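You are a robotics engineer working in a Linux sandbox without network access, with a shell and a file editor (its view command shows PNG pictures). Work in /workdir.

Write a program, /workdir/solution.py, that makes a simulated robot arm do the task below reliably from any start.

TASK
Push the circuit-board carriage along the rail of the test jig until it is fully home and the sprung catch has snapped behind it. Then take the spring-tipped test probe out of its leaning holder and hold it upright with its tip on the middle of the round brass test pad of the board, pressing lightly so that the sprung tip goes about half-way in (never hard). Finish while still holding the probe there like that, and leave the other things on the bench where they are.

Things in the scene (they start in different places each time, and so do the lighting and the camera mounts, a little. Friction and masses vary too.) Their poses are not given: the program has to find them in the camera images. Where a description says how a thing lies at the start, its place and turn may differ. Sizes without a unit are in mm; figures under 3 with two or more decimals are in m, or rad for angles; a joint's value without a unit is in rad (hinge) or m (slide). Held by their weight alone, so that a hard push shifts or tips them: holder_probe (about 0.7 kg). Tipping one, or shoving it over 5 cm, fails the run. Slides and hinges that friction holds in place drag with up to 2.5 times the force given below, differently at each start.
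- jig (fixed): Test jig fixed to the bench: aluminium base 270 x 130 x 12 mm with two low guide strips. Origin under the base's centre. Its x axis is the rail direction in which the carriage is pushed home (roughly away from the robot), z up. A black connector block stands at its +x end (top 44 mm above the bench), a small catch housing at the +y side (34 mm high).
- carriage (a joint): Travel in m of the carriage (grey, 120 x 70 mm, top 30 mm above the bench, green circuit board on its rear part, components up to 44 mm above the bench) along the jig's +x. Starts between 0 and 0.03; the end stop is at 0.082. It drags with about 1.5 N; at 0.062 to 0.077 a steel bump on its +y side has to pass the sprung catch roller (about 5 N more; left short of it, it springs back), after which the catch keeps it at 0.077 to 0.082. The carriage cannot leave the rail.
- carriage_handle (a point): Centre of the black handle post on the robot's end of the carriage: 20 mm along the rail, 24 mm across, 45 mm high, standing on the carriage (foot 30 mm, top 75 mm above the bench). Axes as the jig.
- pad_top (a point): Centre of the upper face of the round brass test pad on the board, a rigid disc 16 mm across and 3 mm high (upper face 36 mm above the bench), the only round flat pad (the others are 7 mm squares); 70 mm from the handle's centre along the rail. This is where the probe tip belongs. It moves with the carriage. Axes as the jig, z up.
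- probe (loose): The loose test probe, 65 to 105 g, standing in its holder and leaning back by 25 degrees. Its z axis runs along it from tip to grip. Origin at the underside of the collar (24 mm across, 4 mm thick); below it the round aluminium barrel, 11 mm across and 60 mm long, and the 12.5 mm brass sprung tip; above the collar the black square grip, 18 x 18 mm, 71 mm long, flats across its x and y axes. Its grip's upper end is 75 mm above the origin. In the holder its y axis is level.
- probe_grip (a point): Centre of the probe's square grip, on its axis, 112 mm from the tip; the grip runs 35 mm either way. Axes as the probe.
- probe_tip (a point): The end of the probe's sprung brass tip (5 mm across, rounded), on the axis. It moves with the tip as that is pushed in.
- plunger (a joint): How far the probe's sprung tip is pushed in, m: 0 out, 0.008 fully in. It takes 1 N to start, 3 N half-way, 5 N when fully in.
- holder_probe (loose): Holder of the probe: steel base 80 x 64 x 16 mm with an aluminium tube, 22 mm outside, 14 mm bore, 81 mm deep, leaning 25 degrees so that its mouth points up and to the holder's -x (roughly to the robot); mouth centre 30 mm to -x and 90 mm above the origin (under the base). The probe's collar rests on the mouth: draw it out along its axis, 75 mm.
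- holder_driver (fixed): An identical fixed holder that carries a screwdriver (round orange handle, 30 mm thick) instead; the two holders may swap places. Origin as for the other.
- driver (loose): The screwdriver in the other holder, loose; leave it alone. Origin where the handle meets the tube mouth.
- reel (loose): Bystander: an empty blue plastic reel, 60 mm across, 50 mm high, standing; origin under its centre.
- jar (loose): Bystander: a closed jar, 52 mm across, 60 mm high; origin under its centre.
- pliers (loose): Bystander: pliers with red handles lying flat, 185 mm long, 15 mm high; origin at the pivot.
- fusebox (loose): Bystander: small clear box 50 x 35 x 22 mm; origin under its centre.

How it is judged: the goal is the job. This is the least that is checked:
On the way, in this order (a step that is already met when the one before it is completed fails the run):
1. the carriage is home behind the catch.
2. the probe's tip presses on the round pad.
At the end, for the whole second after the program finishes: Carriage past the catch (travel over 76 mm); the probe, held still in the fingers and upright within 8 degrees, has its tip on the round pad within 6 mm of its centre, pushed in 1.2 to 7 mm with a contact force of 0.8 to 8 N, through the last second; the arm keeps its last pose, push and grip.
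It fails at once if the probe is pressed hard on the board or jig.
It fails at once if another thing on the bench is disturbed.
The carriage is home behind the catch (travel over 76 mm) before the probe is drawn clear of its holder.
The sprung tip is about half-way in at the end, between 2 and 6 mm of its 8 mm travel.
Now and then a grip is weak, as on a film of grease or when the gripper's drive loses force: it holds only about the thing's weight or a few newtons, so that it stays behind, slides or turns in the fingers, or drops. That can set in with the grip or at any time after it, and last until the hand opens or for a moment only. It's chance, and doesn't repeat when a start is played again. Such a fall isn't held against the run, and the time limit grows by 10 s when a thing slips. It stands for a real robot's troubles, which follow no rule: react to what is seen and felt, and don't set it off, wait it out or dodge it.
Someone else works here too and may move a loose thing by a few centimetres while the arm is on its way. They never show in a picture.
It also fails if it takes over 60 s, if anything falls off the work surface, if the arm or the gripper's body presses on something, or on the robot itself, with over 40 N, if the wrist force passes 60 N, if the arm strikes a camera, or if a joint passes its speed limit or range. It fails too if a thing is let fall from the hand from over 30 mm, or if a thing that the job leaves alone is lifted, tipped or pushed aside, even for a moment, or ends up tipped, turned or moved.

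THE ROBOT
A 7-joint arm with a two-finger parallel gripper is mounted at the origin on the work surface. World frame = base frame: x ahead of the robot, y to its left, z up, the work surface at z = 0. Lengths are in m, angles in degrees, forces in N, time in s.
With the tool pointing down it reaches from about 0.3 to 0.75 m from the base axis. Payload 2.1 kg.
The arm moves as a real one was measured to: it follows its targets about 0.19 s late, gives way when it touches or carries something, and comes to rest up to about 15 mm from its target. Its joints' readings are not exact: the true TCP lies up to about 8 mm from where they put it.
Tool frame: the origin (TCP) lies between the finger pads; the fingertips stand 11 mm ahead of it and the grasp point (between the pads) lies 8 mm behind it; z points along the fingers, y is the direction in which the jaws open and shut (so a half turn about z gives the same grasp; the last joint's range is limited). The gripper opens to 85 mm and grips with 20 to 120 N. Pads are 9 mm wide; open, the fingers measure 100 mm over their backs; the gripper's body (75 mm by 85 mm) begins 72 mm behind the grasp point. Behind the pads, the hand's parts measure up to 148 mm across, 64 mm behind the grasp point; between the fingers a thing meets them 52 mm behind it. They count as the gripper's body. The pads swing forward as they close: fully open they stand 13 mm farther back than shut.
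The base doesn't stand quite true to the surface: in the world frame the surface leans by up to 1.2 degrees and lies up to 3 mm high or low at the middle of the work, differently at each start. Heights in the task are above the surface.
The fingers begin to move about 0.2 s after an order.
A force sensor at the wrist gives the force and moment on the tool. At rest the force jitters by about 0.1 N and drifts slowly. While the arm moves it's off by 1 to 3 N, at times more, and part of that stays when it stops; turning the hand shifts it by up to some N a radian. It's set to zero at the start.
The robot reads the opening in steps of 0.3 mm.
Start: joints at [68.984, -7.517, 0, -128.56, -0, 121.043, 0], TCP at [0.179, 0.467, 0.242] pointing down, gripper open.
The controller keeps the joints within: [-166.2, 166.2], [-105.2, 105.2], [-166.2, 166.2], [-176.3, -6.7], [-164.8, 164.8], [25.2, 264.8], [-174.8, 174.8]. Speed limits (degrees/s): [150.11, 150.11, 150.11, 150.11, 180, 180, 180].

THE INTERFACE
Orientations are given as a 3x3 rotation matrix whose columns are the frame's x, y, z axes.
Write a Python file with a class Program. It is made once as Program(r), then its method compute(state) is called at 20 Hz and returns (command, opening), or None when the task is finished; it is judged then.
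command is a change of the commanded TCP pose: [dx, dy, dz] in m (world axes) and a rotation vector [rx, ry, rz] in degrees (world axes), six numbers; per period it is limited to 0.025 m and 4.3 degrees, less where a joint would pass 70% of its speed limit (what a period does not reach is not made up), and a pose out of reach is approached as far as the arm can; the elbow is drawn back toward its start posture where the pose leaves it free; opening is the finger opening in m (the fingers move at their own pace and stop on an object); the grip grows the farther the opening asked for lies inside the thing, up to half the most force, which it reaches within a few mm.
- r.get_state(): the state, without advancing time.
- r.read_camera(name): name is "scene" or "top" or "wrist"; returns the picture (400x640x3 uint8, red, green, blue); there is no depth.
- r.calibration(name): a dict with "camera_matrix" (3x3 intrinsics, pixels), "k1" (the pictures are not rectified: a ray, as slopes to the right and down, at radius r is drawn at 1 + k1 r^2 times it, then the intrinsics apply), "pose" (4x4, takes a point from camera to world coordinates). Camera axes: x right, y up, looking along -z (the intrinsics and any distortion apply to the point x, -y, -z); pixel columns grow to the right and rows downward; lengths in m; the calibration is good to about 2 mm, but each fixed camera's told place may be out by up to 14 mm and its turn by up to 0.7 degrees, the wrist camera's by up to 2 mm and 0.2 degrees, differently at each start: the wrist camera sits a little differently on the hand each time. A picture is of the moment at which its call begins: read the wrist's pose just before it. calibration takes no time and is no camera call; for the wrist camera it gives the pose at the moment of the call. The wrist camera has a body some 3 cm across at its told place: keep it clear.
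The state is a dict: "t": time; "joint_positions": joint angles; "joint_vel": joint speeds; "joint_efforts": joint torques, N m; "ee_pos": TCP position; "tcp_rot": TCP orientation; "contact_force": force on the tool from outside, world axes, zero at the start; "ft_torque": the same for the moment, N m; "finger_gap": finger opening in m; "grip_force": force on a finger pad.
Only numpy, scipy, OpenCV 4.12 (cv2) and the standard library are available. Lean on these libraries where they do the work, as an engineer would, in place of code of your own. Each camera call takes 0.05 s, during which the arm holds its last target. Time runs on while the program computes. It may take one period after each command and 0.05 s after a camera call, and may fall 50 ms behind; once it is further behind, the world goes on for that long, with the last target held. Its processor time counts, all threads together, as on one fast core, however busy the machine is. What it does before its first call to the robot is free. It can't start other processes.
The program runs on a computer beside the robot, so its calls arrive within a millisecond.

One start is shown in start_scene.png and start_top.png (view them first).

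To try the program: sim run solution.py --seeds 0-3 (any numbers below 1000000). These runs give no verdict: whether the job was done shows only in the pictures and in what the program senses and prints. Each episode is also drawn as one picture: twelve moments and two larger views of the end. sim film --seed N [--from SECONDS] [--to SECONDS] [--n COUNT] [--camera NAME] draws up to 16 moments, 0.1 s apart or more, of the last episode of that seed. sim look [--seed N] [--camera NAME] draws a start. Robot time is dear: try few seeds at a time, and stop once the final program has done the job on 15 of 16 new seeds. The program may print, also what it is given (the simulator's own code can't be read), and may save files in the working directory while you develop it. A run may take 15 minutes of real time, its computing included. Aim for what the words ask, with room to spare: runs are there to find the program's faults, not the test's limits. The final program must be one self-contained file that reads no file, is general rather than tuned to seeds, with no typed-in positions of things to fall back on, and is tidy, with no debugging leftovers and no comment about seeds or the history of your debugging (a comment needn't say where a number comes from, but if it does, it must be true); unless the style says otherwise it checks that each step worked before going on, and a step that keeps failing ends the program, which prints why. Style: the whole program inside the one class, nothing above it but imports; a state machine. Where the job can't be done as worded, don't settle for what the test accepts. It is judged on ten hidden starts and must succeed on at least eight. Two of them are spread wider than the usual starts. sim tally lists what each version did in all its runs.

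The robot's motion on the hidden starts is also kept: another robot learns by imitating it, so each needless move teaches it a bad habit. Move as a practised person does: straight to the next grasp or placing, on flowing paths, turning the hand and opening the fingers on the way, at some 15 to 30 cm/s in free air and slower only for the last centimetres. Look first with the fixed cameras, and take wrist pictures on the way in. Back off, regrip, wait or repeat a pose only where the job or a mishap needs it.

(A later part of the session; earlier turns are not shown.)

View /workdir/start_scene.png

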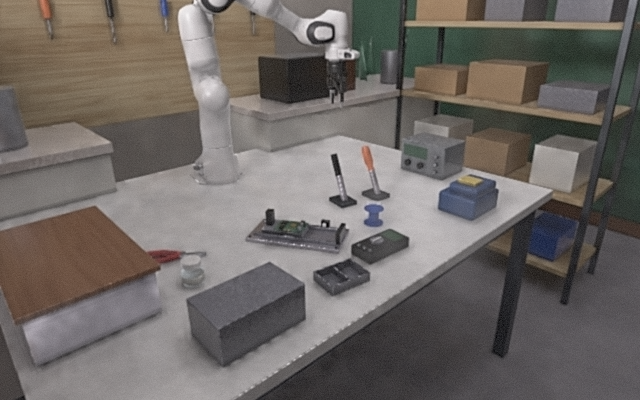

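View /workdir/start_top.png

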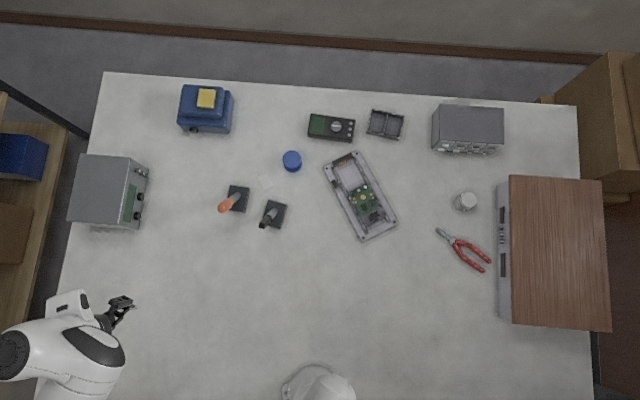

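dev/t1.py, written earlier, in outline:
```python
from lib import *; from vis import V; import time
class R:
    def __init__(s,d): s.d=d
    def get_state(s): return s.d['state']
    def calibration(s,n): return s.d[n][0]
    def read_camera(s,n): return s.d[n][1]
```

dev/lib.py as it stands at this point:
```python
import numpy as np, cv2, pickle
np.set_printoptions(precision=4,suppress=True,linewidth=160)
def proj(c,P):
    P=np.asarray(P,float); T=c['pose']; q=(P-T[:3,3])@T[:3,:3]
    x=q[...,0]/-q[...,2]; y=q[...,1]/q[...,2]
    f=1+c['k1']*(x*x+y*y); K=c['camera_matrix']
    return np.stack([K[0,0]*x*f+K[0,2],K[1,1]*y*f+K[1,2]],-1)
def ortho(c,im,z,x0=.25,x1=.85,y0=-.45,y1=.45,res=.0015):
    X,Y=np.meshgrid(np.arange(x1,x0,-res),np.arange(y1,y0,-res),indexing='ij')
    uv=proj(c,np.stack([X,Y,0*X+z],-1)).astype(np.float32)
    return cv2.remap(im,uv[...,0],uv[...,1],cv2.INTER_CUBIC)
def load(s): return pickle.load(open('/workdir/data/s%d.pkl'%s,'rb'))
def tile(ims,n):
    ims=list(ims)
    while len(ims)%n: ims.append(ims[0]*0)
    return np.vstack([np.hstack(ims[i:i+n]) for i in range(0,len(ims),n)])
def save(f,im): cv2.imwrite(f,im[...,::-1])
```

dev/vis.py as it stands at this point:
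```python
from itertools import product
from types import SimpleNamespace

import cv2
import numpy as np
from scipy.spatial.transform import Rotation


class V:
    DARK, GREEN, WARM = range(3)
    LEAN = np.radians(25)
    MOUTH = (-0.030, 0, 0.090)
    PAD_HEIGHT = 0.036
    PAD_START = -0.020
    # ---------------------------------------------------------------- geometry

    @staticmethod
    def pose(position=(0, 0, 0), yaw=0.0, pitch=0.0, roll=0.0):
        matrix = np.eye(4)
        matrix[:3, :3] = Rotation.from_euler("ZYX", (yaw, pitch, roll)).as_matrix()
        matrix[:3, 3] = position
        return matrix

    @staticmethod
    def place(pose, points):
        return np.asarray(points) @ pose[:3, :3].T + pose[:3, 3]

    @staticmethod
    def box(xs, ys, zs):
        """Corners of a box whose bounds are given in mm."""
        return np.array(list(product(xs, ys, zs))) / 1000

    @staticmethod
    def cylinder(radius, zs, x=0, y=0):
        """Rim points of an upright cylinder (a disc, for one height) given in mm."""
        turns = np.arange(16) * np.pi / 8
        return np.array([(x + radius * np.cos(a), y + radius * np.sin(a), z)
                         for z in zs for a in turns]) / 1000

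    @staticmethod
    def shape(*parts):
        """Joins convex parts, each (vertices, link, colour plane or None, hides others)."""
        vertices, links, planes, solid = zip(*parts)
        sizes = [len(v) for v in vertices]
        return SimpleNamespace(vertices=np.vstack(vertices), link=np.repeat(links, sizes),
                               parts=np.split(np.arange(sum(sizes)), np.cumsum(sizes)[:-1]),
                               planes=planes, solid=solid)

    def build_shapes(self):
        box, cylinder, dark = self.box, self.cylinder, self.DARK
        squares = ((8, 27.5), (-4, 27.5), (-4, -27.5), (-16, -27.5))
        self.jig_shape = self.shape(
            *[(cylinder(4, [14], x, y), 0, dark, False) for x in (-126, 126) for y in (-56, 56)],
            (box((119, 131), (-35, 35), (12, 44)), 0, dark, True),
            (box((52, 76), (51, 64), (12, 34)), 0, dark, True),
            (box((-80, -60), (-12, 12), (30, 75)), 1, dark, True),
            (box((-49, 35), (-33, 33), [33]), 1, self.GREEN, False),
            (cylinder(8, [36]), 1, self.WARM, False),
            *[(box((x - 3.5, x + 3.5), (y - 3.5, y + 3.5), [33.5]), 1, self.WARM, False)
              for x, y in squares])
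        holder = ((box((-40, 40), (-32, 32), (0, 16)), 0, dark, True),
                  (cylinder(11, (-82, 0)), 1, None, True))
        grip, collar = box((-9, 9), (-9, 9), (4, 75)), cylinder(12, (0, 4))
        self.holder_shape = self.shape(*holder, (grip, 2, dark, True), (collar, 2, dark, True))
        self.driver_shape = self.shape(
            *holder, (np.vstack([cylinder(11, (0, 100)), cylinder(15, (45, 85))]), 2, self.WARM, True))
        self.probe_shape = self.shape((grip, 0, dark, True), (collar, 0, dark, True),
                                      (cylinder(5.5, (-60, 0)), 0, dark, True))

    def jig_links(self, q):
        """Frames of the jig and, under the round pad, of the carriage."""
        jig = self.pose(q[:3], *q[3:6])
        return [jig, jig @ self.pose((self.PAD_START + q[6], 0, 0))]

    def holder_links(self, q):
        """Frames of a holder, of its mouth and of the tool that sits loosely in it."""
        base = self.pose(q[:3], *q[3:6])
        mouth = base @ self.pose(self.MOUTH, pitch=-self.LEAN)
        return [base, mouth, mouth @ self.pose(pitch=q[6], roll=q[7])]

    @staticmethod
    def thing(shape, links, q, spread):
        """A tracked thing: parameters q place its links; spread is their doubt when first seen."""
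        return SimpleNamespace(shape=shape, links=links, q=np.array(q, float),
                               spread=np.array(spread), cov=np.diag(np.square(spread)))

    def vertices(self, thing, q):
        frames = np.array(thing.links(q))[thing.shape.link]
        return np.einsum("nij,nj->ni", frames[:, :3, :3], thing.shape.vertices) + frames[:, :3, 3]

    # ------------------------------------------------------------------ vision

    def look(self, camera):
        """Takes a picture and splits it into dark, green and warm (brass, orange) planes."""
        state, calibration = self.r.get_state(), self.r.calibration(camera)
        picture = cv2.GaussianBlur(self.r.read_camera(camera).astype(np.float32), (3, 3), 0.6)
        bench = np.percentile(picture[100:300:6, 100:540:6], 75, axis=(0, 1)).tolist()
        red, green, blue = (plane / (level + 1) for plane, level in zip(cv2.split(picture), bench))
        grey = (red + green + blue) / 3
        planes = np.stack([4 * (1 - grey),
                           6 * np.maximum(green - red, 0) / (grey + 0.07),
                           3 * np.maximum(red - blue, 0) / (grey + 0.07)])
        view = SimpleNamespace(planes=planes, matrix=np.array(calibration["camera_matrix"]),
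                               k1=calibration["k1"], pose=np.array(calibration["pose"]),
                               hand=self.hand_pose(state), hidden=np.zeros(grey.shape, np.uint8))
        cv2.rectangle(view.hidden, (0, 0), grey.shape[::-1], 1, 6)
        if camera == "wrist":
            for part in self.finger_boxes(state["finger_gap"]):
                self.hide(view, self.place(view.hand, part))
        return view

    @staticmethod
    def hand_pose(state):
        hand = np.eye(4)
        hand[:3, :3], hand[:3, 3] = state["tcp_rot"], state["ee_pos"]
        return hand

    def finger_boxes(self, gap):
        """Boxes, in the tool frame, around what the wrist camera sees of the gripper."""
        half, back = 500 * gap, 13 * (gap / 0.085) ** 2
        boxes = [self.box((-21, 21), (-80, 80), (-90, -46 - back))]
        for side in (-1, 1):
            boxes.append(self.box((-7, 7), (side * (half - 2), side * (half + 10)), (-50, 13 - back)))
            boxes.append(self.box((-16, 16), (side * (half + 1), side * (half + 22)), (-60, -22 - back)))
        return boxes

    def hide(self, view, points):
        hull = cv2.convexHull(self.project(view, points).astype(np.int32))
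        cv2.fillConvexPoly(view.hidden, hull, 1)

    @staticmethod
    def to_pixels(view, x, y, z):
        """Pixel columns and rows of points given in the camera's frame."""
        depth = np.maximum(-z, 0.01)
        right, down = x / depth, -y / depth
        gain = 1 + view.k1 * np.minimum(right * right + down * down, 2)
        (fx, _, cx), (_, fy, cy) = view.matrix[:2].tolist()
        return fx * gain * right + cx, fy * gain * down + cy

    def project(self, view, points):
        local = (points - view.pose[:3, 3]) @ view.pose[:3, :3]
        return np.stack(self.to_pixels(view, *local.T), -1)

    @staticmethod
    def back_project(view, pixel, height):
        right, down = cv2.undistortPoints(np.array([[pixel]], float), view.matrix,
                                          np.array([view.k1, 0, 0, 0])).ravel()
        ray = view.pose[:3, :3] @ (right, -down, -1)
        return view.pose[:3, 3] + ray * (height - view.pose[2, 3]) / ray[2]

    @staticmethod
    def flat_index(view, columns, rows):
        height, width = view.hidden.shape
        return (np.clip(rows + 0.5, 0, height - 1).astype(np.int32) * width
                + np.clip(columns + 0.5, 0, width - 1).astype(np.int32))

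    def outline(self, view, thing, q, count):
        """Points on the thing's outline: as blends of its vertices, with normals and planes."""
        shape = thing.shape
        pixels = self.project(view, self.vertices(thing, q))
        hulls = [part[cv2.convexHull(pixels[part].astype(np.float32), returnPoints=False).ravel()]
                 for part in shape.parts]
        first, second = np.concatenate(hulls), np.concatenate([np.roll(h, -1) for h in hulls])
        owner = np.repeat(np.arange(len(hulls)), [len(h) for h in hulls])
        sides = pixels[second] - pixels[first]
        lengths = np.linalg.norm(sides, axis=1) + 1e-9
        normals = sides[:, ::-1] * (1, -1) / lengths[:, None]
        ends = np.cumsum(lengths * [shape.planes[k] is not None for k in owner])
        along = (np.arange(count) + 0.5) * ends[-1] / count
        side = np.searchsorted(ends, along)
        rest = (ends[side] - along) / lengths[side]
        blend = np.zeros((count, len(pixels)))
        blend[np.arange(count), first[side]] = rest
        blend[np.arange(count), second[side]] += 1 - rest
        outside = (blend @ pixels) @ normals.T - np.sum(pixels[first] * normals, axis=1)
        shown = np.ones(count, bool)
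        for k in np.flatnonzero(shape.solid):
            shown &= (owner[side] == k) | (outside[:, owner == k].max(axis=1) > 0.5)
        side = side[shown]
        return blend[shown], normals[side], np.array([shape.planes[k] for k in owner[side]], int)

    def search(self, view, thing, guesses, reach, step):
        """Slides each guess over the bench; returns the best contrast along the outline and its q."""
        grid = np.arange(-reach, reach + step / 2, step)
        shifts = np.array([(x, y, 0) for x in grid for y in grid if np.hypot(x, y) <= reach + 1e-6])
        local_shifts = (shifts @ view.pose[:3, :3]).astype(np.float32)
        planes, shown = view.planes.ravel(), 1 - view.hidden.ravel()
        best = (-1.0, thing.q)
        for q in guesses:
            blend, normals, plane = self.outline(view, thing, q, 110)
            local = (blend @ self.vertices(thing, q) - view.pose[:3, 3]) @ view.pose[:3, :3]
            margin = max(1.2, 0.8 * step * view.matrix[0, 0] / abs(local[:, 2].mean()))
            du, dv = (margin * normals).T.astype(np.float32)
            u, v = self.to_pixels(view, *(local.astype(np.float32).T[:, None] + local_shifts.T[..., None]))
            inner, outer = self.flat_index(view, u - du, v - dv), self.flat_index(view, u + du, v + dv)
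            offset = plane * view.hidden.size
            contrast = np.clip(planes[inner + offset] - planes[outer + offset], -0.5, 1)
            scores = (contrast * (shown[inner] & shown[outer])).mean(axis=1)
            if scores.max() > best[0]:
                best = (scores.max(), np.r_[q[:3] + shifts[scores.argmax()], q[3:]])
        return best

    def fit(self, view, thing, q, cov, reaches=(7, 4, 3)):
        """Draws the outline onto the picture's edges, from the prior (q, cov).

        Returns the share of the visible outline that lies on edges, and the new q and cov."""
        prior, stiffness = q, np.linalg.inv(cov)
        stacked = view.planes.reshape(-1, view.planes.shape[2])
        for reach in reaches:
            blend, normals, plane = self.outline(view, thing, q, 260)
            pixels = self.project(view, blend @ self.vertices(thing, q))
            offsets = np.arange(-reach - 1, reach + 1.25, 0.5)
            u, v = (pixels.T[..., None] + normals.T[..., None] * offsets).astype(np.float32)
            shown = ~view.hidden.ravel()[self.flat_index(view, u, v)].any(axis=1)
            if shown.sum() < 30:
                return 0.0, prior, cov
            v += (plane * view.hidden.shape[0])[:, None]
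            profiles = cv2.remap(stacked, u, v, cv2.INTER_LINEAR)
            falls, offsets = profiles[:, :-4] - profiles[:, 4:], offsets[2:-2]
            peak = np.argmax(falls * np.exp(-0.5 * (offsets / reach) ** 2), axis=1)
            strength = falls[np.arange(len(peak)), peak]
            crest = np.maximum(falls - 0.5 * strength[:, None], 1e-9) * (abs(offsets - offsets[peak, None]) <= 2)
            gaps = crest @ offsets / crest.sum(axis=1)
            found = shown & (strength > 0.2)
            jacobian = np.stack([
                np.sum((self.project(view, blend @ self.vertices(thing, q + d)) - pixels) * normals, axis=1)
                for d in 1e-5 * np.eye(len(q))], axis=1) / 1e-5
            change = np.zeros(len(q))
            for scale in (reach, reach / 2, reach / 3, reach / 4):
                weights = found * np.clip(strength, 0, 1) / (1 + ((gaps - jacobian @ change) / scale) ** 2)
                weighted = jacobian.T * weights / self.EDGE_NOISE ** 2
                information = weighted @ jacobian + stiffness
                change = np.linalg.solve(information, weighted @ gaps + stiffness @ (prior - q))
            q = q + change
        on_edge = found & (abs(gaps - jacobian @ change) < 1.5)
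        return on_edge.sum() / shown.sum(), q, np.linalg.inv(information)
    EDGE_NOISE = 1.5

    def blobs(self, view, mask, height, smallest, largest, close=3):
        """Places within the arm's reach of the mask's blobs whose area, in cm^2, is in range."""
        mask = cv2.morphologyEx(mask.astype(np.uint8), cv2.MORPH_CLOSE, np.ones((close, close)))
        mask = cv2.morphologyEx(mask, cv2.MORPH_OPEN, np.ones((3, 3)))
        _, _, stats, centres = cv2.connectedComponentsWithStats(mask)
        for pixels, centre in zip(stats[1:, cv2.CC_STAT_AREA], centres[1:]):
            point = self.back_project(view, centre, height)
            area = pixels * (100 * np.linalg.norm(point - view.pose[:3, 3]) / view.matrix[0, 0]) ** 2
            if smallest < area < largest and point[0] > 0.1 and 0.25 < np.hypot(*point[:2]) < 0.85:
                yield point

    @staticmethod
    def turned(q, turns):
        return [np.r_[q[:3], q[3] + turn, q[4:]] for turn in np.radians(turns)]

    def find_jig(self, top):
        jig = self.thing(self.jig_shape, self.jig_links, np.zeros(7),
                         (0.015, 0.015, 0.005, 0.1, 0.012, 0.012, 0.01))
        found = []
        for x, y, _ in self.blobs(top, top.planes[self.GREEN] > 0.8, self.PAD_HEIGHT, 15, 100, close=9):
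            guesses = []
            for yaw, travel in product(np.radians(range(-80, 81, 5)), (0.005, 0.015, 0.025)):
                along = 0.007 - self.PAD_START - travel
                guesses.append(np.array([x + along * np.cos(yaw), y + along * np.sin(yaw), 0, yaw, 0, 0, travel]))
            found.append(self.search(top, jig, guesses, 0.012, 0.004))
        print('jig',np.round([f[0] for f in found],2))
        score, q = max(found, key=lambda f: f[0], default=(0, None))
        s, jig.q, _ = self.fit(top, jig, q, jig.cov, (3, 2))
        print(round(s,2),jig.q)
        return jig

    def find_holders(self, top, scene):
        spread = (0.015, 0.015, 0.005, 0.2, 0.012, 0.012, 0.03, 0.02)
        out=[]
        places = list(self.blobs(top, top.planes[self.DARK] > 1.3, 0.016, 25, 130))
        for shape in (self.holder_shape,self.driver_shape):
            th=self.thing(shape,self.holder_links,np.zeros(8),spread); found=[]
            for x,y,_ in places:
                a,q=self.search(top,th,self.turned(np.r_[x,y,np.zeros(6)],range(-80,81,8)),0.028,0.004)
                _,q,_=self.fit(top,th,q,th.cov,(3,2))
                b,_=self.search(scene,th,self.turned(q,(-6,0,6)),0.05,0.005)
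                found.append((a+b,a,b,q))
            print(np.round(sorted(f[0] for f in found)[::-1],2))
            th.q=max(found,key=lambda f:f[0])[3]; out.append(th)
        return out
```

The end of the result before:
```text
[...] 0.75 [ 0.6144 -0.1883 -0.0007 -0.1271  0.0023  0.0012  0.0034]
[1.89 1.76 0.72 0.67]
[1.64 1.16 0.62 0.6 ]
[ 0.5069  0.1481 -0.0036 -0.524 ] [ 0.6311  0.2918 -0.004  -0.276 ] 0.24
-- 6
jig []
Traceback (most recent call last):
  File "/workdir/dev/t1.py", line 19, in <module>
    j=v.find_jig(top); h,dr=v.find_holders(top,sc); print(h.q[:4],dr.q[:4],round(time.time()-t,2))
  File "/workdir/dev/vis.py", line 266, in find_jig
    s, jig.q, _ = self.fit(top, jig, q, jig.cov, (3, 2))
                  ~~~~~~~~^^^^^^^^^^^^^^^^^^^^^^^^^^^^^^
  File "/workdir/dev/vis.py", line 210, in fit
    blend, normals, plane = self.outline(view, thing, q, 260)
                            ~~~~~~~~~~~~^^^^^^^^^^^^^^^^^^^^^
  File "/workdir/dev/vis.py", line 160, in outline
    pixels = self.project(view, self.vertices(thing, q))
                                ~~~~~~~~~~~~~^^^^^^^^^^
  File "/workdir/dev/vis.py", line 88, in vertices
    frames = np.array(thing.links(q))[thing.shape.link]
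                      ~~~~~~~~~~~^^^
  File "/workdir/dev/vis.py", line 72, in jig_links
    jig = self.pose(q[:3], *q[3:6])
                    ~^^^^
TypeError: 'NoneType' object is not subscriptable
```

```bash
cd /workdir/dev; python3 - <<'E'
from t1 import *
v=V();o=[]
for s in (6,15,10,2,13,14):
    d=load(s);v.r=R(d);t=v.look('top')
    f=lambda a:cv2.resize(a[110:280,290:470],None,fx=2,fy=2,interpolation=cv2.INTER_CUBIC)
    o+=[f(d['top'][1]),f(np.clip(np.stack([t.planes[2],t.planes[1],0*t.planes[1]],-1)*170,0,255).astype(np.uint8))]
save('/tmp/a.png',tile(o,4))
E
```

View /tmp/a.png

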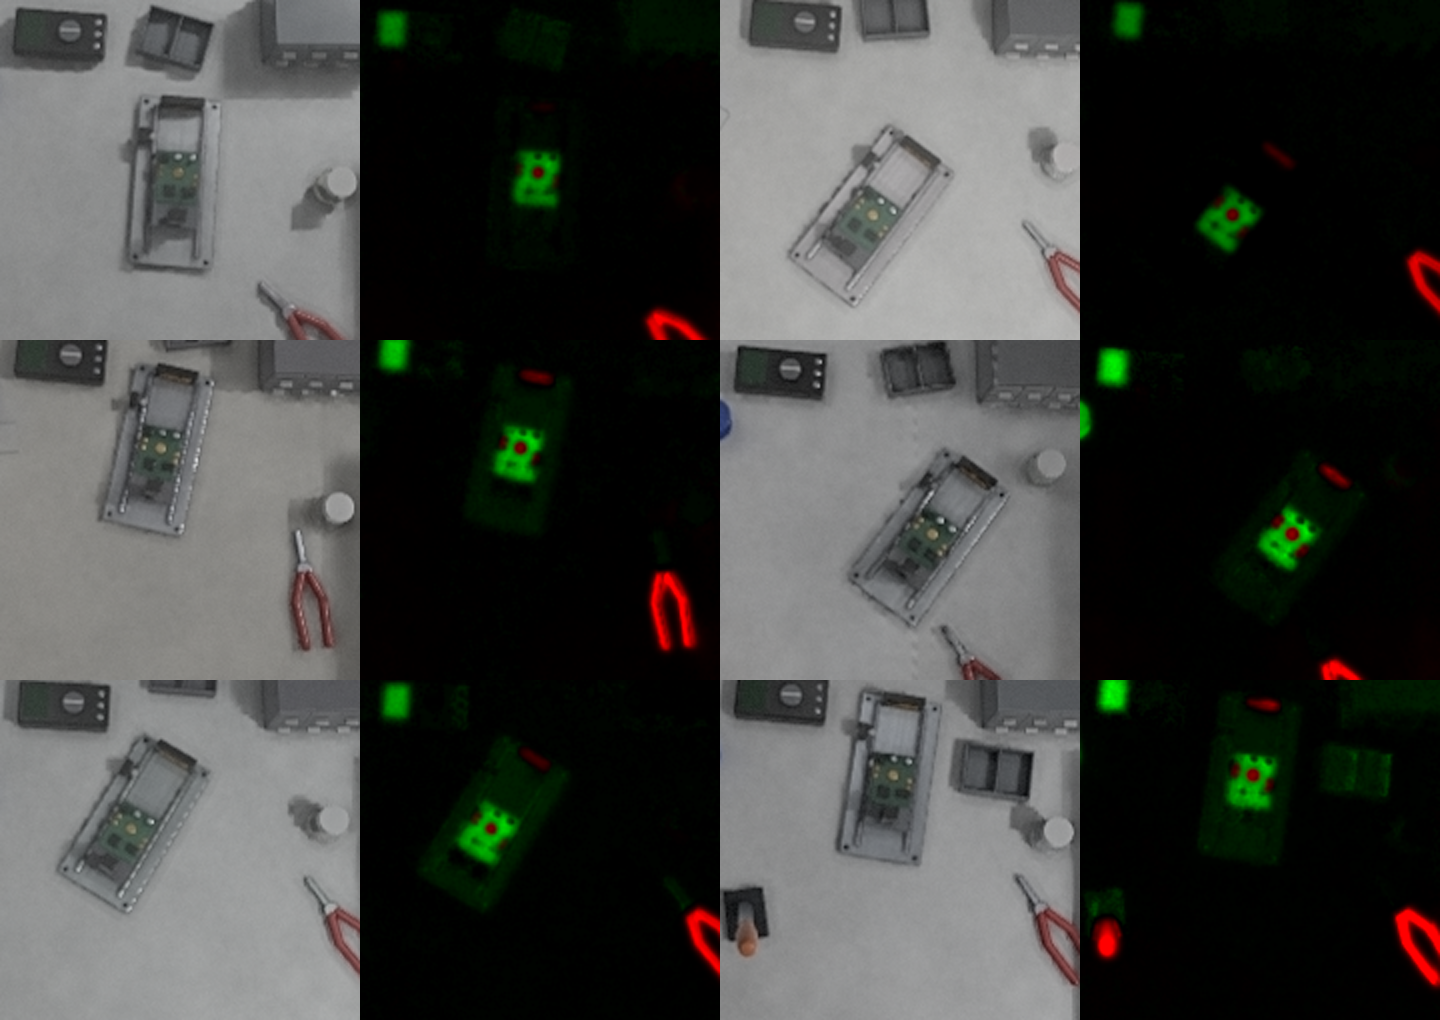

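```bash
cd /workdir/dev; sed -i 's/6 \* np.maximum(green - red, 0)/8 * np.maximum(green - np.maximum(red, blue), 0)/; s/> 0.8, self.PAD_HEIGHT/> 0.45, self.PAD_HEIGHT/' vis.py; rm -f /tmp/a.png /tmp/b.png; python3 t1.py | paste -sd' ' | sed 's/-- /\n/g' | cut -c1-1900
```

View /tmp/a.png

View /tmp/b.png

```text

2 jig [0.15 0.42] 0.76 [ 0.546  -0.2325 -0.0018 -0.6404  0.003   0.002   0.0136] [1.96 1.81 0.78 0.7  0.66 0.55 0.38] [1.69 1.12 0.67 0.64 0.52 0.49 0.32] [ 0.5878  0.2357 -0.0007 -0.5738] [ 0.4241  0.1938 -0.0033  0.1002] 0.5 
3 jig [0.16 0.43] 0.7 [ 0.5421 -0.2644 -0.0014  0.0627  0.0001  0.0004 -0.001 ] [1.89 1.62 1.15 1.1  0.91 0.71 0.7  0.64 0.64] [1.66 1.21 1.01 0.99 0.76 0.61 0.57 0.51 0.49] [ 0.4122  0.2251 -0.0015  0.3132] [ 0.4925  0.376  -0.0032 -0.0164] 0.59 
4 jig [0.17 0.12 0.48] 0.74 [ 0.5539 -0.0388 -0.0022 -0.1071  0.0024  0.0004  0.0147] [1.9  1.81 1.02 0.75 0.71 0.67 0.66 0.66] [1.64 1.26 0.97 0.69 0.68 0.66 0.5  0.46] [ 0.4468  0.1589 -0.0017  0.5109] [ 0.4838  0.3668 -0.0033 -0.0511] 0.55 
5 jig [0.16 0.4 ] 0.72 [ 0.6145 -0.1885 -0.001  -0.1257  0.0024  0.0013  0.0033] [1.89 1.76 0.72 0.67] [1.64 1.16 0.62 0.6 ] [ 0.5069  0.1481 -0.0036 -0.524 ] [ 0.6311  0.2918 -0.004  -0.276 ] 0.34 
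6 jig [0.15 0.4  0.08] 0.69 [ 0.5594 -0.1797 -0.0016 -0.0735  0.0017  0.0001  0.0287] [1.79 1.53 1.14 0.79 0.72 0.63] [1.55 1.13 1.12 0.63 0.58 0.48] [ 0.4729  0.3457 -0.0008  0.2402] [0.3924 0.207  0.0001 0.0648] 0.5 
7 jig [0.16 0.11 0.47] 0.7 [ 0.5632 -0.1475 -0.0022 -0.3506  0.0027  0.0015  0.0036] [1.93 1.7  0.79 0.78 0.76 0.7  0.7  0.49] [1.63 1.22 0.75 0.65 0.62 0.6  0.52 0.42] [ 0.459   0.3012 -0.0026  0.3368] [ 0.4223  0.0998 -0.0022 -0.29  ] 0.59 
8 jig [0.15 0.53 0.09] 0.73 [ 0.564  -0.0641 -0.002   0.3553  0.0001  0.0003  0.0257] [1.81 1.62 1.03 0.84 0.71 0.48] [1.51 1.19 1.01 0.79 0.68 0.34] [ 0.4954  0.0872 -0.0007 -0.4292] [ 0.5887  0.2691  0.0004 -0.5644] 0.52 
9 jig [0.14 0.44] 0.74 [ 0.6159 -0.1297 -0.0018  0.2807 -0.0004 -0.      0.0222] [1.85 1.71 0.85 0.68 0.67] [1.61 1.16 0.65 0.54 0.5 ] [ 0.5302  0.2332 -0.0022 -0.3311] [ 0.428   0.0983 -0.0037 -0.2133] 0.39 
10 jig [0.14 0.34] 0.58 [ 0.6496 -0.1477 -0.0001 -0.243   0.0013  0.0002  0.008 ] [1.83 1.43 0.95 0.76 0.66 0.59 0.57 0.48] [1.45 1.13 0.95 0.66 0.65 0.5  0.45 0.37] [ 0.4777  0.178  -0.0012 -0.1031] [ 0.6143  0.2149  0.0018 -0.3231] 0.51 
11 jig [0.16 0.4  0.1 ] 0.69 [ 0.5787 -0.2407 -0.0014 -0.7999  0.0019 -0.0002 -0.0019] [1.94 1.87 1.06 1.01 0.82 0.78 0.78 0.56 0.5 ] [1.72 1.32 0.99 0.99 0.78 0.74 0.61 0.58 0.35] [ 0.5626  0.0896 -0.0024 -0.1348] [ 0.6028  0.2959 -0.0015  0.3729] 0.62 
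12 jig [0.14 0.4  0.09] 0.74 [ 0.5505  0.0047 -0.0011  0.1235  0.0003  0.0006  0.009 ] [1.77 1.42 0.92 0.75 0.66] [1.46 1.28 0.83 0.67 0.65] [ 0.6039  0.3381 -0.0024  0.3628] [ 0.4303  0.2832 -0.0021  0.3415] 0.44 
13 jig [0.14 0.33 0.07] 0.71 [ 0.62   -0.0948 -0.0008 -0.5683  0.0011 -0.0003  0.0012] [1.01 0.87 0.65] [0.78 0.72 0.61] [ 0.688   0.1901 -0.0002  1.088 ] [ 0.7225 -0.1145 -0.0004 -0.4429] 0.36 
14 jig [0.16 0.4  0.09] 0.76 [ 0.6728 -0.1564 -0.0009 -0.1354  0.0026  0.0004  0.0138] [1.97 1.72 0.86 0.84 0.71] [1.64 1.32 0.78 0.75 0.69] [ 0.6026  0.3748 -0.002   0.407 ] [ 0.4453  0.0717 -0.0015  0.1524] 0.46 
15 jig [0.12 0.06 0.36] 0.63 [ 0.4868 -0.109  -0.0003 -0.6536  0.0018  0.0005  0.0145] [1.94 1.83 1.14 0.8  0.73] [1.61 1.16 0.94 0.77 0.61] [ 0.4114  0.2723 -0.002   0.0013] [ 0.5414  0.2443 -0.0012  0.1968] 0.44 
16 jig [0.15 0.09 0.47] 0.74 [ 0.604  -0.2579 -0.0003 -0.5227  0.0024 -0.0005  0.012 ] [1.92 1.73 0.93 0.81 0.66] [1.65 1.19 0.77 0.66 0.48] [ 0.5332  0.2367 -0.002  -0.2303] [ 0.3984  0.22   -0.0014 -0.1629] 0.46 
17 jig [0.13 0.29 0.09] 0.52 [ 0.6541 -0.2019 -0.0008 -0.0704  0.0022  0.0011 -0.0028] [1.9  1.66 0.9  0.68 0.5 ] [1.58 1.17 0.7  0.59 0.32] [ 0.4429  0.2661 -0.0016  0.2913] [ 0.4404  0.1324  0.0004 -0.2043] 0.42 
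18 jig [0.13 0.37] 0.65 [ 0.6014 -0.1387 -0.0024  0.0721  0.0003 -0.0005  0.0291] [0.92 0.83] [0.83 0.65] [0.583  0.1781 0.0006 1.3453] [ 0.5824  0.1789 -0.0002  1.2345] 0.25 
19 jig [0.15 0.44 0.09] 0.68 [ 0.6532 -0.1485 -0.0017 -0.1954  0.0027  0.001   0.0039] [1.85 1.74 0.92 0.68 0.68 0.63] [1.63 1.1  0.82 0.71 0.62 0.46] [ 0.5917  0.231  -0.0003 -0.5959] [ 0.4515  0.0703 -0.0022 -0.1012] 0.49 
20 jig [0.14] 0.23 [ 0.8261  0.0588  0.0003 -0.036   0.0003 -0.0015  0.0192] [1.87 1.64 0.83 0.72 0.7  0.47] [1.65 1.24 0.69 0.66 0.53 0.34] [ 0.5073  0.1813 -0.0006 -0.2031] [ 0.4031  0.1123 -0.0013 -0.3716] 0.35 
21 jig [0.12 0.37] 0.73 [ 0.6747 -0.18   -0.0008  0.051   0.0021  0.0007  0.0142] [1.85 1.72 0.45] [1.66 1.26 0.31] [0.6251 0.1005 0.0006 0.2913] [ 0.6574  0.2689 -0.0009 -0.0149] 0.29 
22 jig [0.16 0.4 ] 0.67 [ 0.5832 -0.1572 -0.0021  0.1147  0.0027  0.0009  0.0072] [1.82 1.64 1.2  0.85 0.8  0.75 0.72 0.66] [1.56 1.13 0.98 0.72 0.72 0.69 0.65 0.48] [ 0.495   0.3498 -0.0017 -0.0394] [ 0.485   0.1864 -0.0013  0.1899] 0.51 
23 jig [0.14 0.4  0.09] 0.59 [ 0.5649 -0.2    -0.0003 -0.3265  0.0017 -0.0003  0.0062] [1.96 1.67 0.83 0.48] [1.62 1.42 0.76 0.36] [ 0.635   0.1775 -0.0009  0.1307] [ 0.4762  0.0796 -0.0004 -0.3705] 0.37 
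0 jig [0.16 0.39 0.09] 0.66 [ 0.6487 -0.1382 -0.0019 -0.3722  0.0028 -0.0001  0.0202] [1.82 1.47 1.03 0.83 0.77 0.56 0.49 0.49] [1.48 1.2  0.91 0.75 0.7  0.48 0.36 0.35] [ 0.6454  0.1245  0.0002 -0.307 ] [ 0.6873  0.2263 -0.0005 -0.1344] 0.57 
1 jig [0.14 0.43 0.09] 0.75 [ 0.5037 -0.1071 -0.002  -0.1614  0.001   0.0016  0.0112] [1.86 1.68 1.05 1.03 0.83 0.73] [1.61 1.23 1.03 0.97 0.75 0.68] [ 0.4669  0.2299 -0.0017  0.2905] [ 0.4081  0.0662 -0.0005 -0.5744] 0.48 0.47306713 0 0.87 [ 0.5203 -0.1306  0.0015 -0.1503 -0.005  -0.0027  0.009 ] [0.0009 0.0008 0.0019 0.0035 0.0094 0.0076 0.0008] 0.025 0.007 1 0.87 [ 0.5196 -0.1304  0.0026 -0.1507 -0.0106 -0.006   0.0091] [0.0008 0.0007 0.0011 0.0023 0.0065 0.0049 0.0006] 0.005 0.006 2 0.86 [ 0.5194 -0.1304  0.0032 -0.1508 -0.0145 -0.006   0.009 ] [0.0008 0.0007 0.0009 0.002  0.0057 0.004  0.0005] 0.003 0.006 3 0.0 [ 0.5194 -0.1304  0.0032 -0.1508 -0.0145 -0.006   0.009 ] [0.0011 0.001  0.0012 0.002  0.0057 0.004  0.0005] 0.004 0.001 4 0.82 [ 0.5205 -0.1309  0.0032 -0.1508 -0.013  -0.0066  0.0087] [0.0009 0.0008 0.0012 0.0019 0.0054 0.0037 0.0005] 0.003 0.006 0.9297105 5 1.0 [ 0.4872  0.2117 -0.0008  0.303   0.0196 -0.0066  0.0142  0.0044] [0.0013 0.0008 0.0017 0.007  0.008  0.0052 0.0184 0.0113] 0.014 0.005 6 0.99 [ 0.4864  0.2124  0.0001  0.3024  0.025  -0.0061  0.0018  0.0038] [0.001  0.0007 0.0012 0.0047 0.0068 0.0039 0.0161 0.0089] 0.003 0.006
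```

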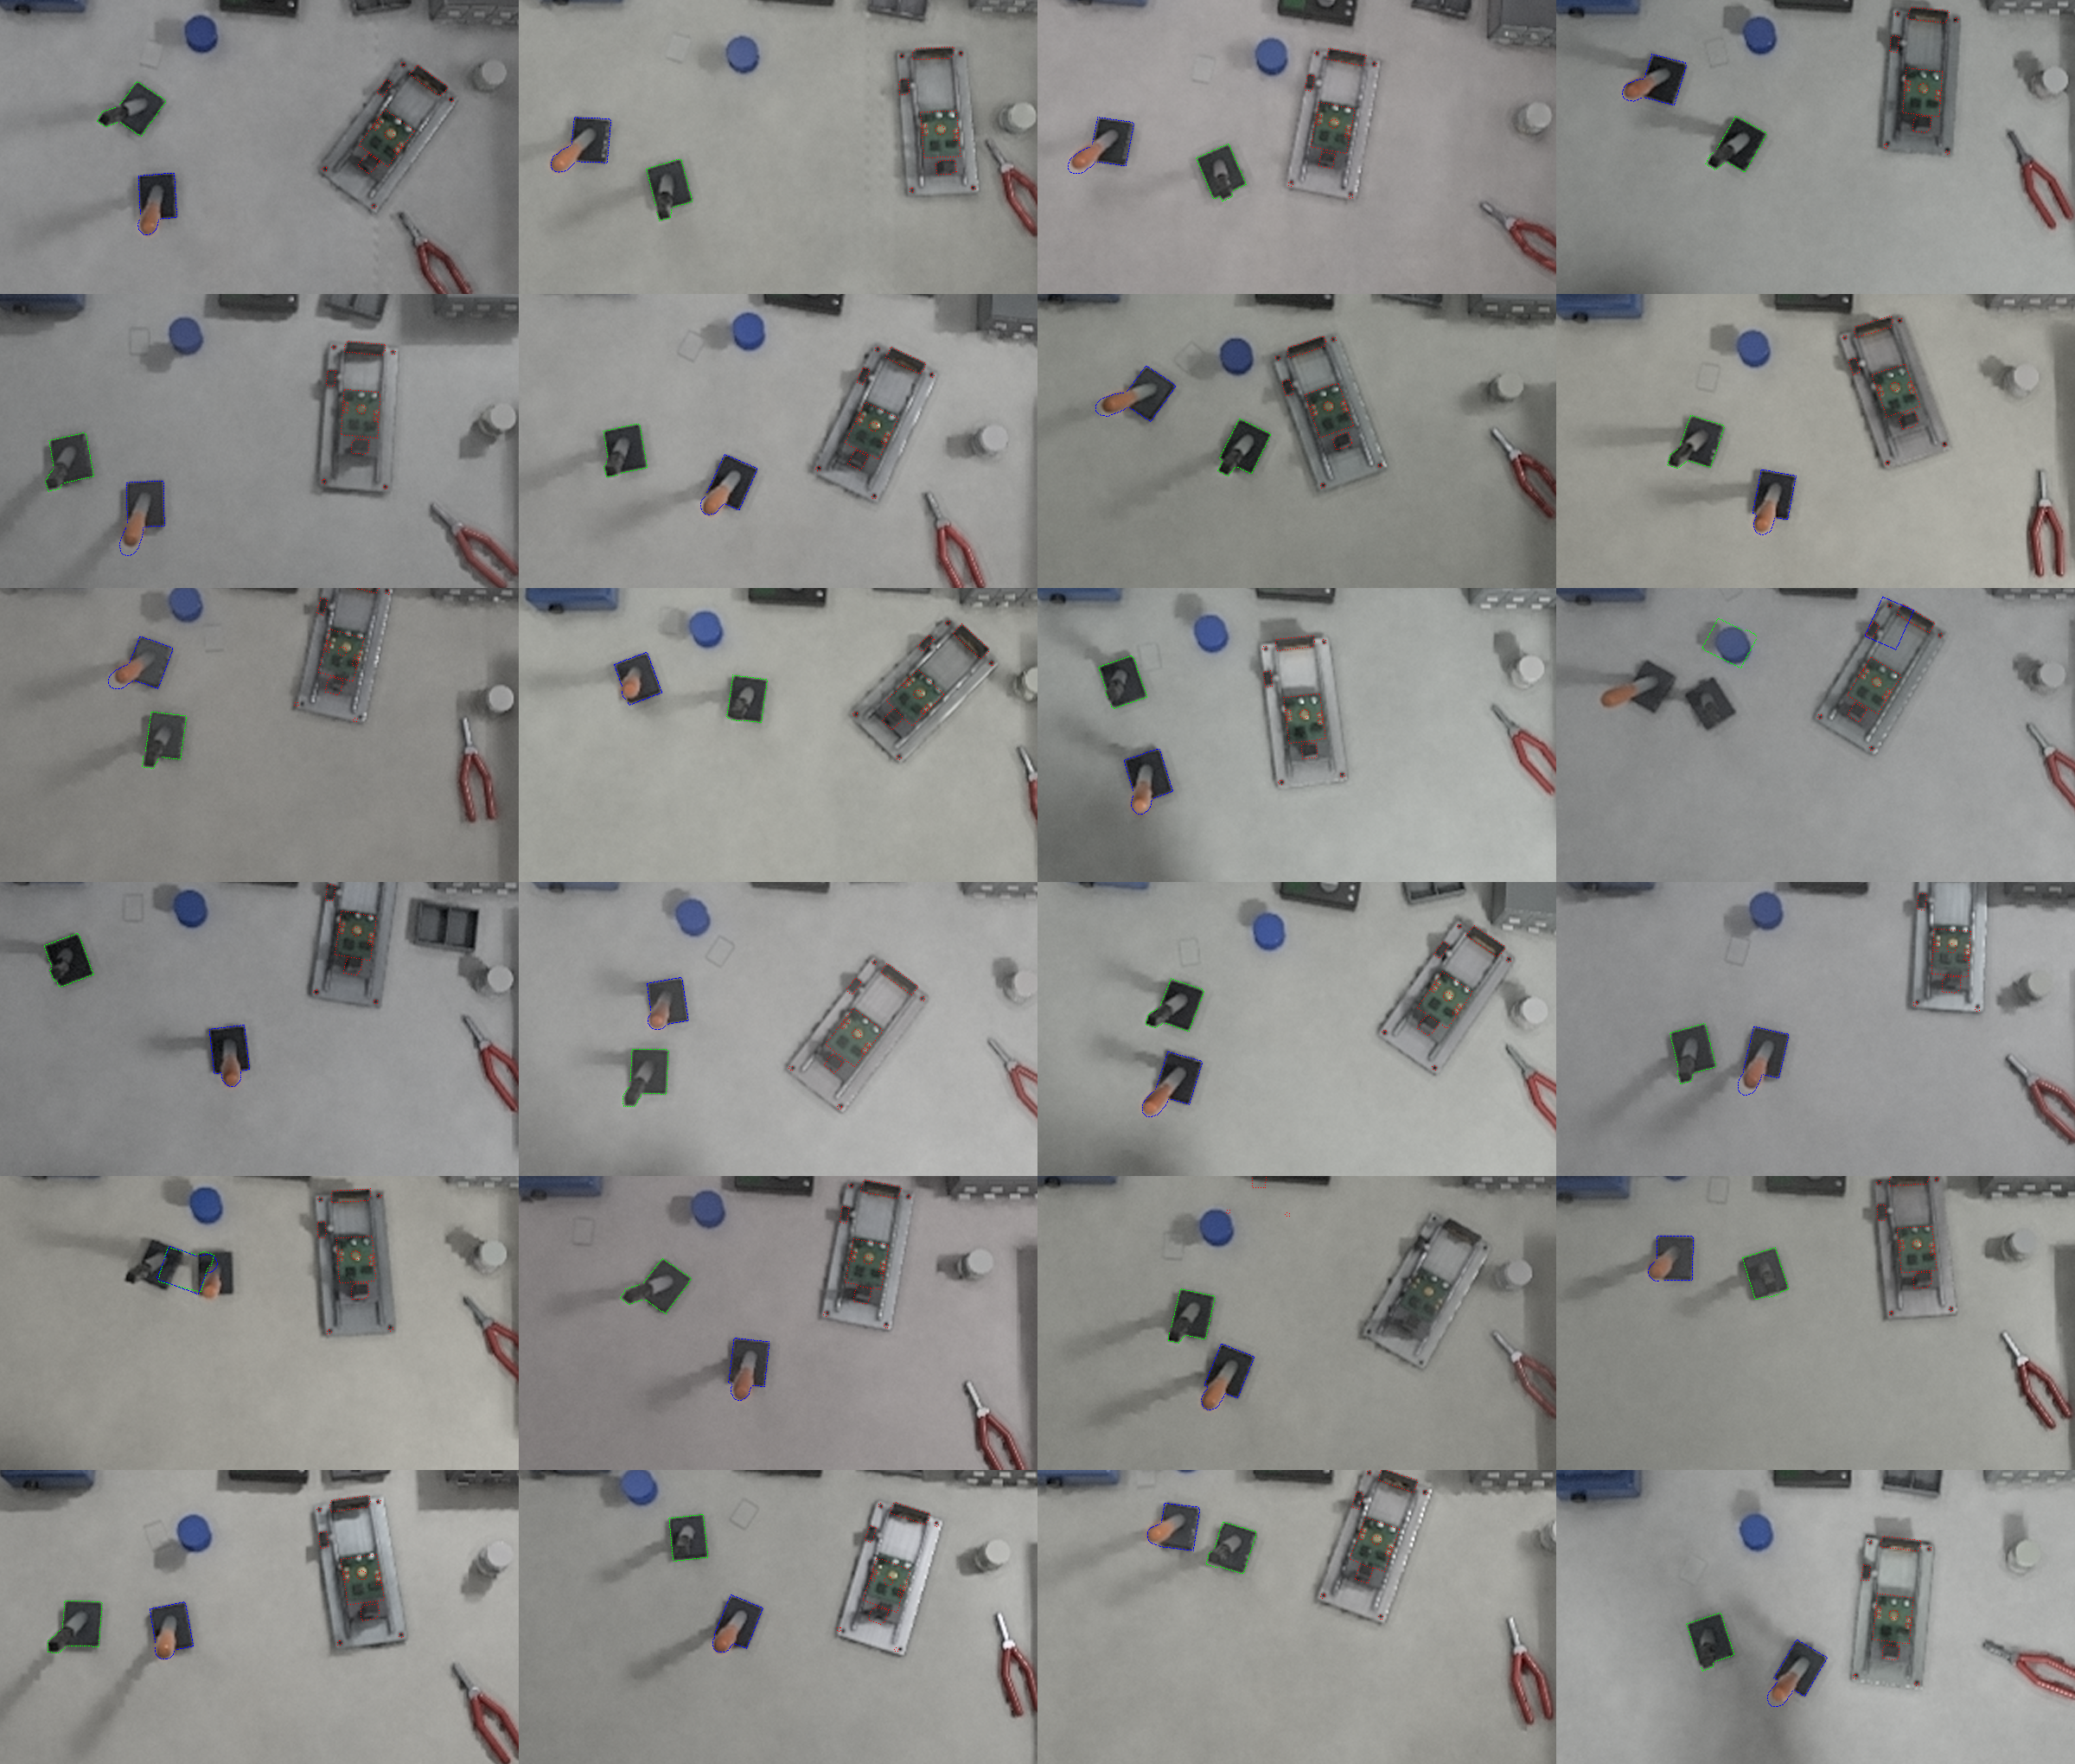

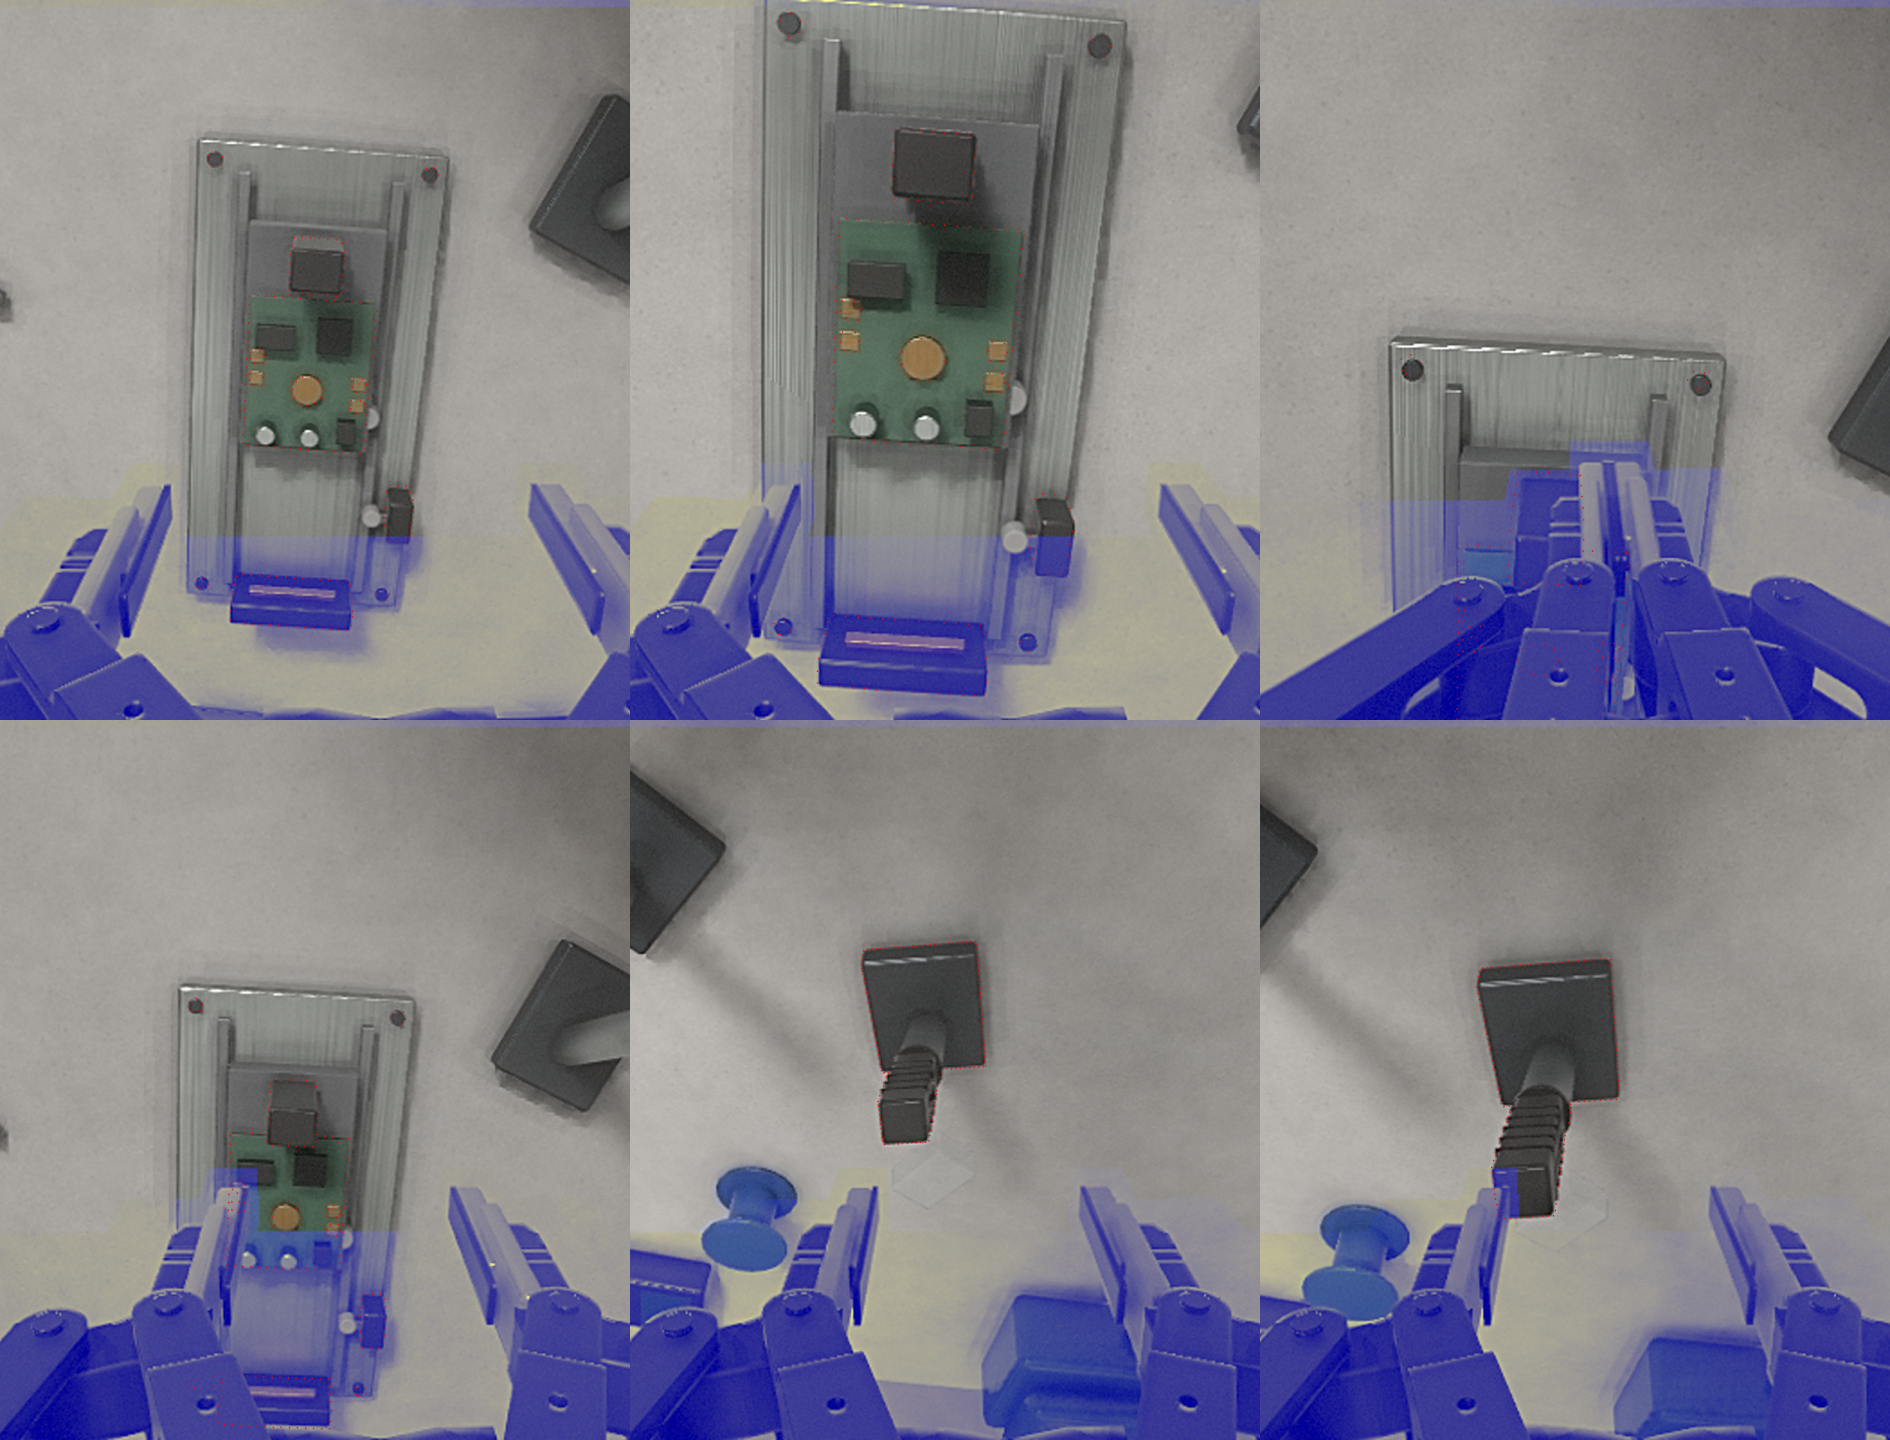

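```bash
cd /workdir/dev; cat > idn.py <<'E'
from lib import *
from scipy.spatial.transform import Rotation as Ro
DH=[(0,.333,0),(0,0,-90),(0,.316,90),(.0825,0,90),(-.0825,.384,-90),(0,0,90),(.088,0,90)]
def fk(q):
    T=np.eye(4);F=[]
    for (a,d,al),t in zip(DH,q):
        A=np.eye(4);A[:3,:3]=Ro.from_euler('XZ',[al,t],degrees=True).as_matrix();A[:3,3]=[a,0,0]+d*A[:3,2];T=T@A;F.append(T)
    return np.array(F)
def jac(st):
    F=fk(st['joint_positions']);z=F[:,:3,2];return np.vstack([np.cross(z,st['ee_pos']-F[:,:3,3]).T,z.T])
if __name__=='__main__':
  log,ims=pickle.load(open('../data/ex1.pkl','rb'))
  for k in (0,100,-1):
    st=log[k][0];T=np.eye(4);T[:3,:3]=st['tcp_rot'];T[:3,3]=st['ee_pos'];print((np.linalg.inv(fk(st['joint_positions'])[-1])@T)[:3].ravel(),st['joint_positions'])
  t=np.array([l[0]['t'] for l in log]);q=np.radians([l[0]['joint_positions'] for l in log]);v=np.gradient(q,t,axis=0);a=np.gradient(v,t,axis=0)
  for w in (.0002,.0005,.001,.002,.004,.008):
    z=np.zeros(7);A=[];b=[];W=np.r_[1,1,1,.3,.3,.3]
    for k in range(1,len(log)):
        st=log[k][0];dq=q[k]-q[k-1];z=z+(np.sign(dq)-z)*(1-np.exp(-abs(dq)/w));J=jac(st)*W[:,None]
        e=np.r_[log[k-1][1]-st['ee_pos'],Ro.from_matrix(log[k-1][2]@st['tcp_rot'].T).as_rotvec()]*W
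        A.append(np.hstack([J*z,J*v[k],J*a[k],J]));b.append(e)
    A=np.vstack(A);b=np.concatenate(b);x=np.linalg.lstsq(A,b,rcond=None)[0];print(w,(A@x-b).reshape(-1,6).std(0)*1e3);print(x.reshape(4,7))
E
python3 idn.py
```

```text
[ 1.      0.      0.      0.      0.      1.     -0.     -0.     -0.      0.      1.      0.2874] [  68.9841   -7.5444    0.     -128.601     0.      121.0351   -0.0001]
[ 1.     -0.      0.      0.      0.      1.     -0.     -0.     -0.      0.      1.      0.2874] [   1.1699    5.3079  -13.0615 -129.9826    0.4338  134.5174   -7.5675]
[ 1.      0.     -0.     -0.     -0.      1.     -0.     -0.      0.      0.      1.      0.2874] [  12.281   -28.7318   21.8107 -164.1544    4.5466  159.7111   17.2943]
0.0002 [3.6389 1.9876 2.4972 2.0771 2.5086 1.7852]
[[ 0.0042  0.0026  0.0026  0.0027  0.0096  0.0105  0.015 ]
 [ 0.1601  0.2318  0.185   0.2327  0.2052  0.2344  0.1735]
 [ 0.0061  0.0246  0.0117  0.02    0.0088  0.0178  0.0071]
 [ 0.008  -0.0062 -0.008  -0.0028 -0.0041  0.0007 -0.    ]]
0.0005 [3.6745 2.0326 2.592  2.2373 2.5383 1.6458]
[[ 0.0041  0.002   0.0016  0.0025  0.008   0.0094  0.0157]
 [ 0.1586  0.2339  0.191   0.2338  0.2206  0.2379  0.1678]
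 [ 0.0059  0.0248  0.0121  0.02    0.0097  0.018   0.0073]
 [ 0.0079 -0.0061 -0.0075 -0.0028 -0.0042  0.001   0.0017]]
0.001 [3.6921 2.0575 2.6431 2.3137 2.5473 1.5812]
[[ 0.0041  0.0018  0.0012  0.0025  0.0074  0.009   0.0158]
 [ 0.1579  0.2349  0.1938  0.2343  0.2261  0.2395  0.1666]
 [ 0.0061  0.0249  0.0125  0.02    0.0104  0.0183  0.0085]
 [ 0.0078 -0.006  -0.0073 -0.0028 -0.0042  0.0011  0.0025]]
0.002 [3.7037 2.0753 2.6855 2.3653 2.5466 1.5558]
[[ 0.004   0.0016  0.0009  0.0025  0.007   0.0088  0.0157]
 [ 0.1578  0.2356  0.1952  0.2348  0.2288  0.2404  0.1668]
 [ 0.0064  0.0252  0.0129  0.0201  0.0115  0.0187  0.0105]
 [ 0.0077 -0.0059 -0.0073 -0.0028 -0.0042  0.0012  0.0029]]
0.004 [3.7148 2.0855 2.7236 2.4104 2.5331 1.5527]
[[ 0.004   0.0015  0.0009  0.0025  0.0069  0.0088  0.0158]
 [ 0.1576  0.2361  0.1956  0.2352  0.2308  0.2412  0.1672]
 [ 0.0068  0.0254  0.0136  0.0202  0.0129  0.0192  0.0133]
 [ 0.0076 -0.0059 -0.0071 -0.0028 -0.0043  0.0012  0.0031]]
0.008 [3.7513 2.0802 2.7543 2.4756 2.4956 1.5644]
[[ 0.0044  0.0015  0.0011  0.0026  0.007   0.009   0.0164]
 [ 0.1556  0.2363  0.1951  0.2356  0.2339  0.2417  0.1656]
 [ 0.0071  0.0257  0.0147  0.0203  0.0142  0.0199  0.0165]
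 [ 0.0068 -0.0057 -0.0063 -0.0028 -0.0045  0.0014  0.0035]]
```

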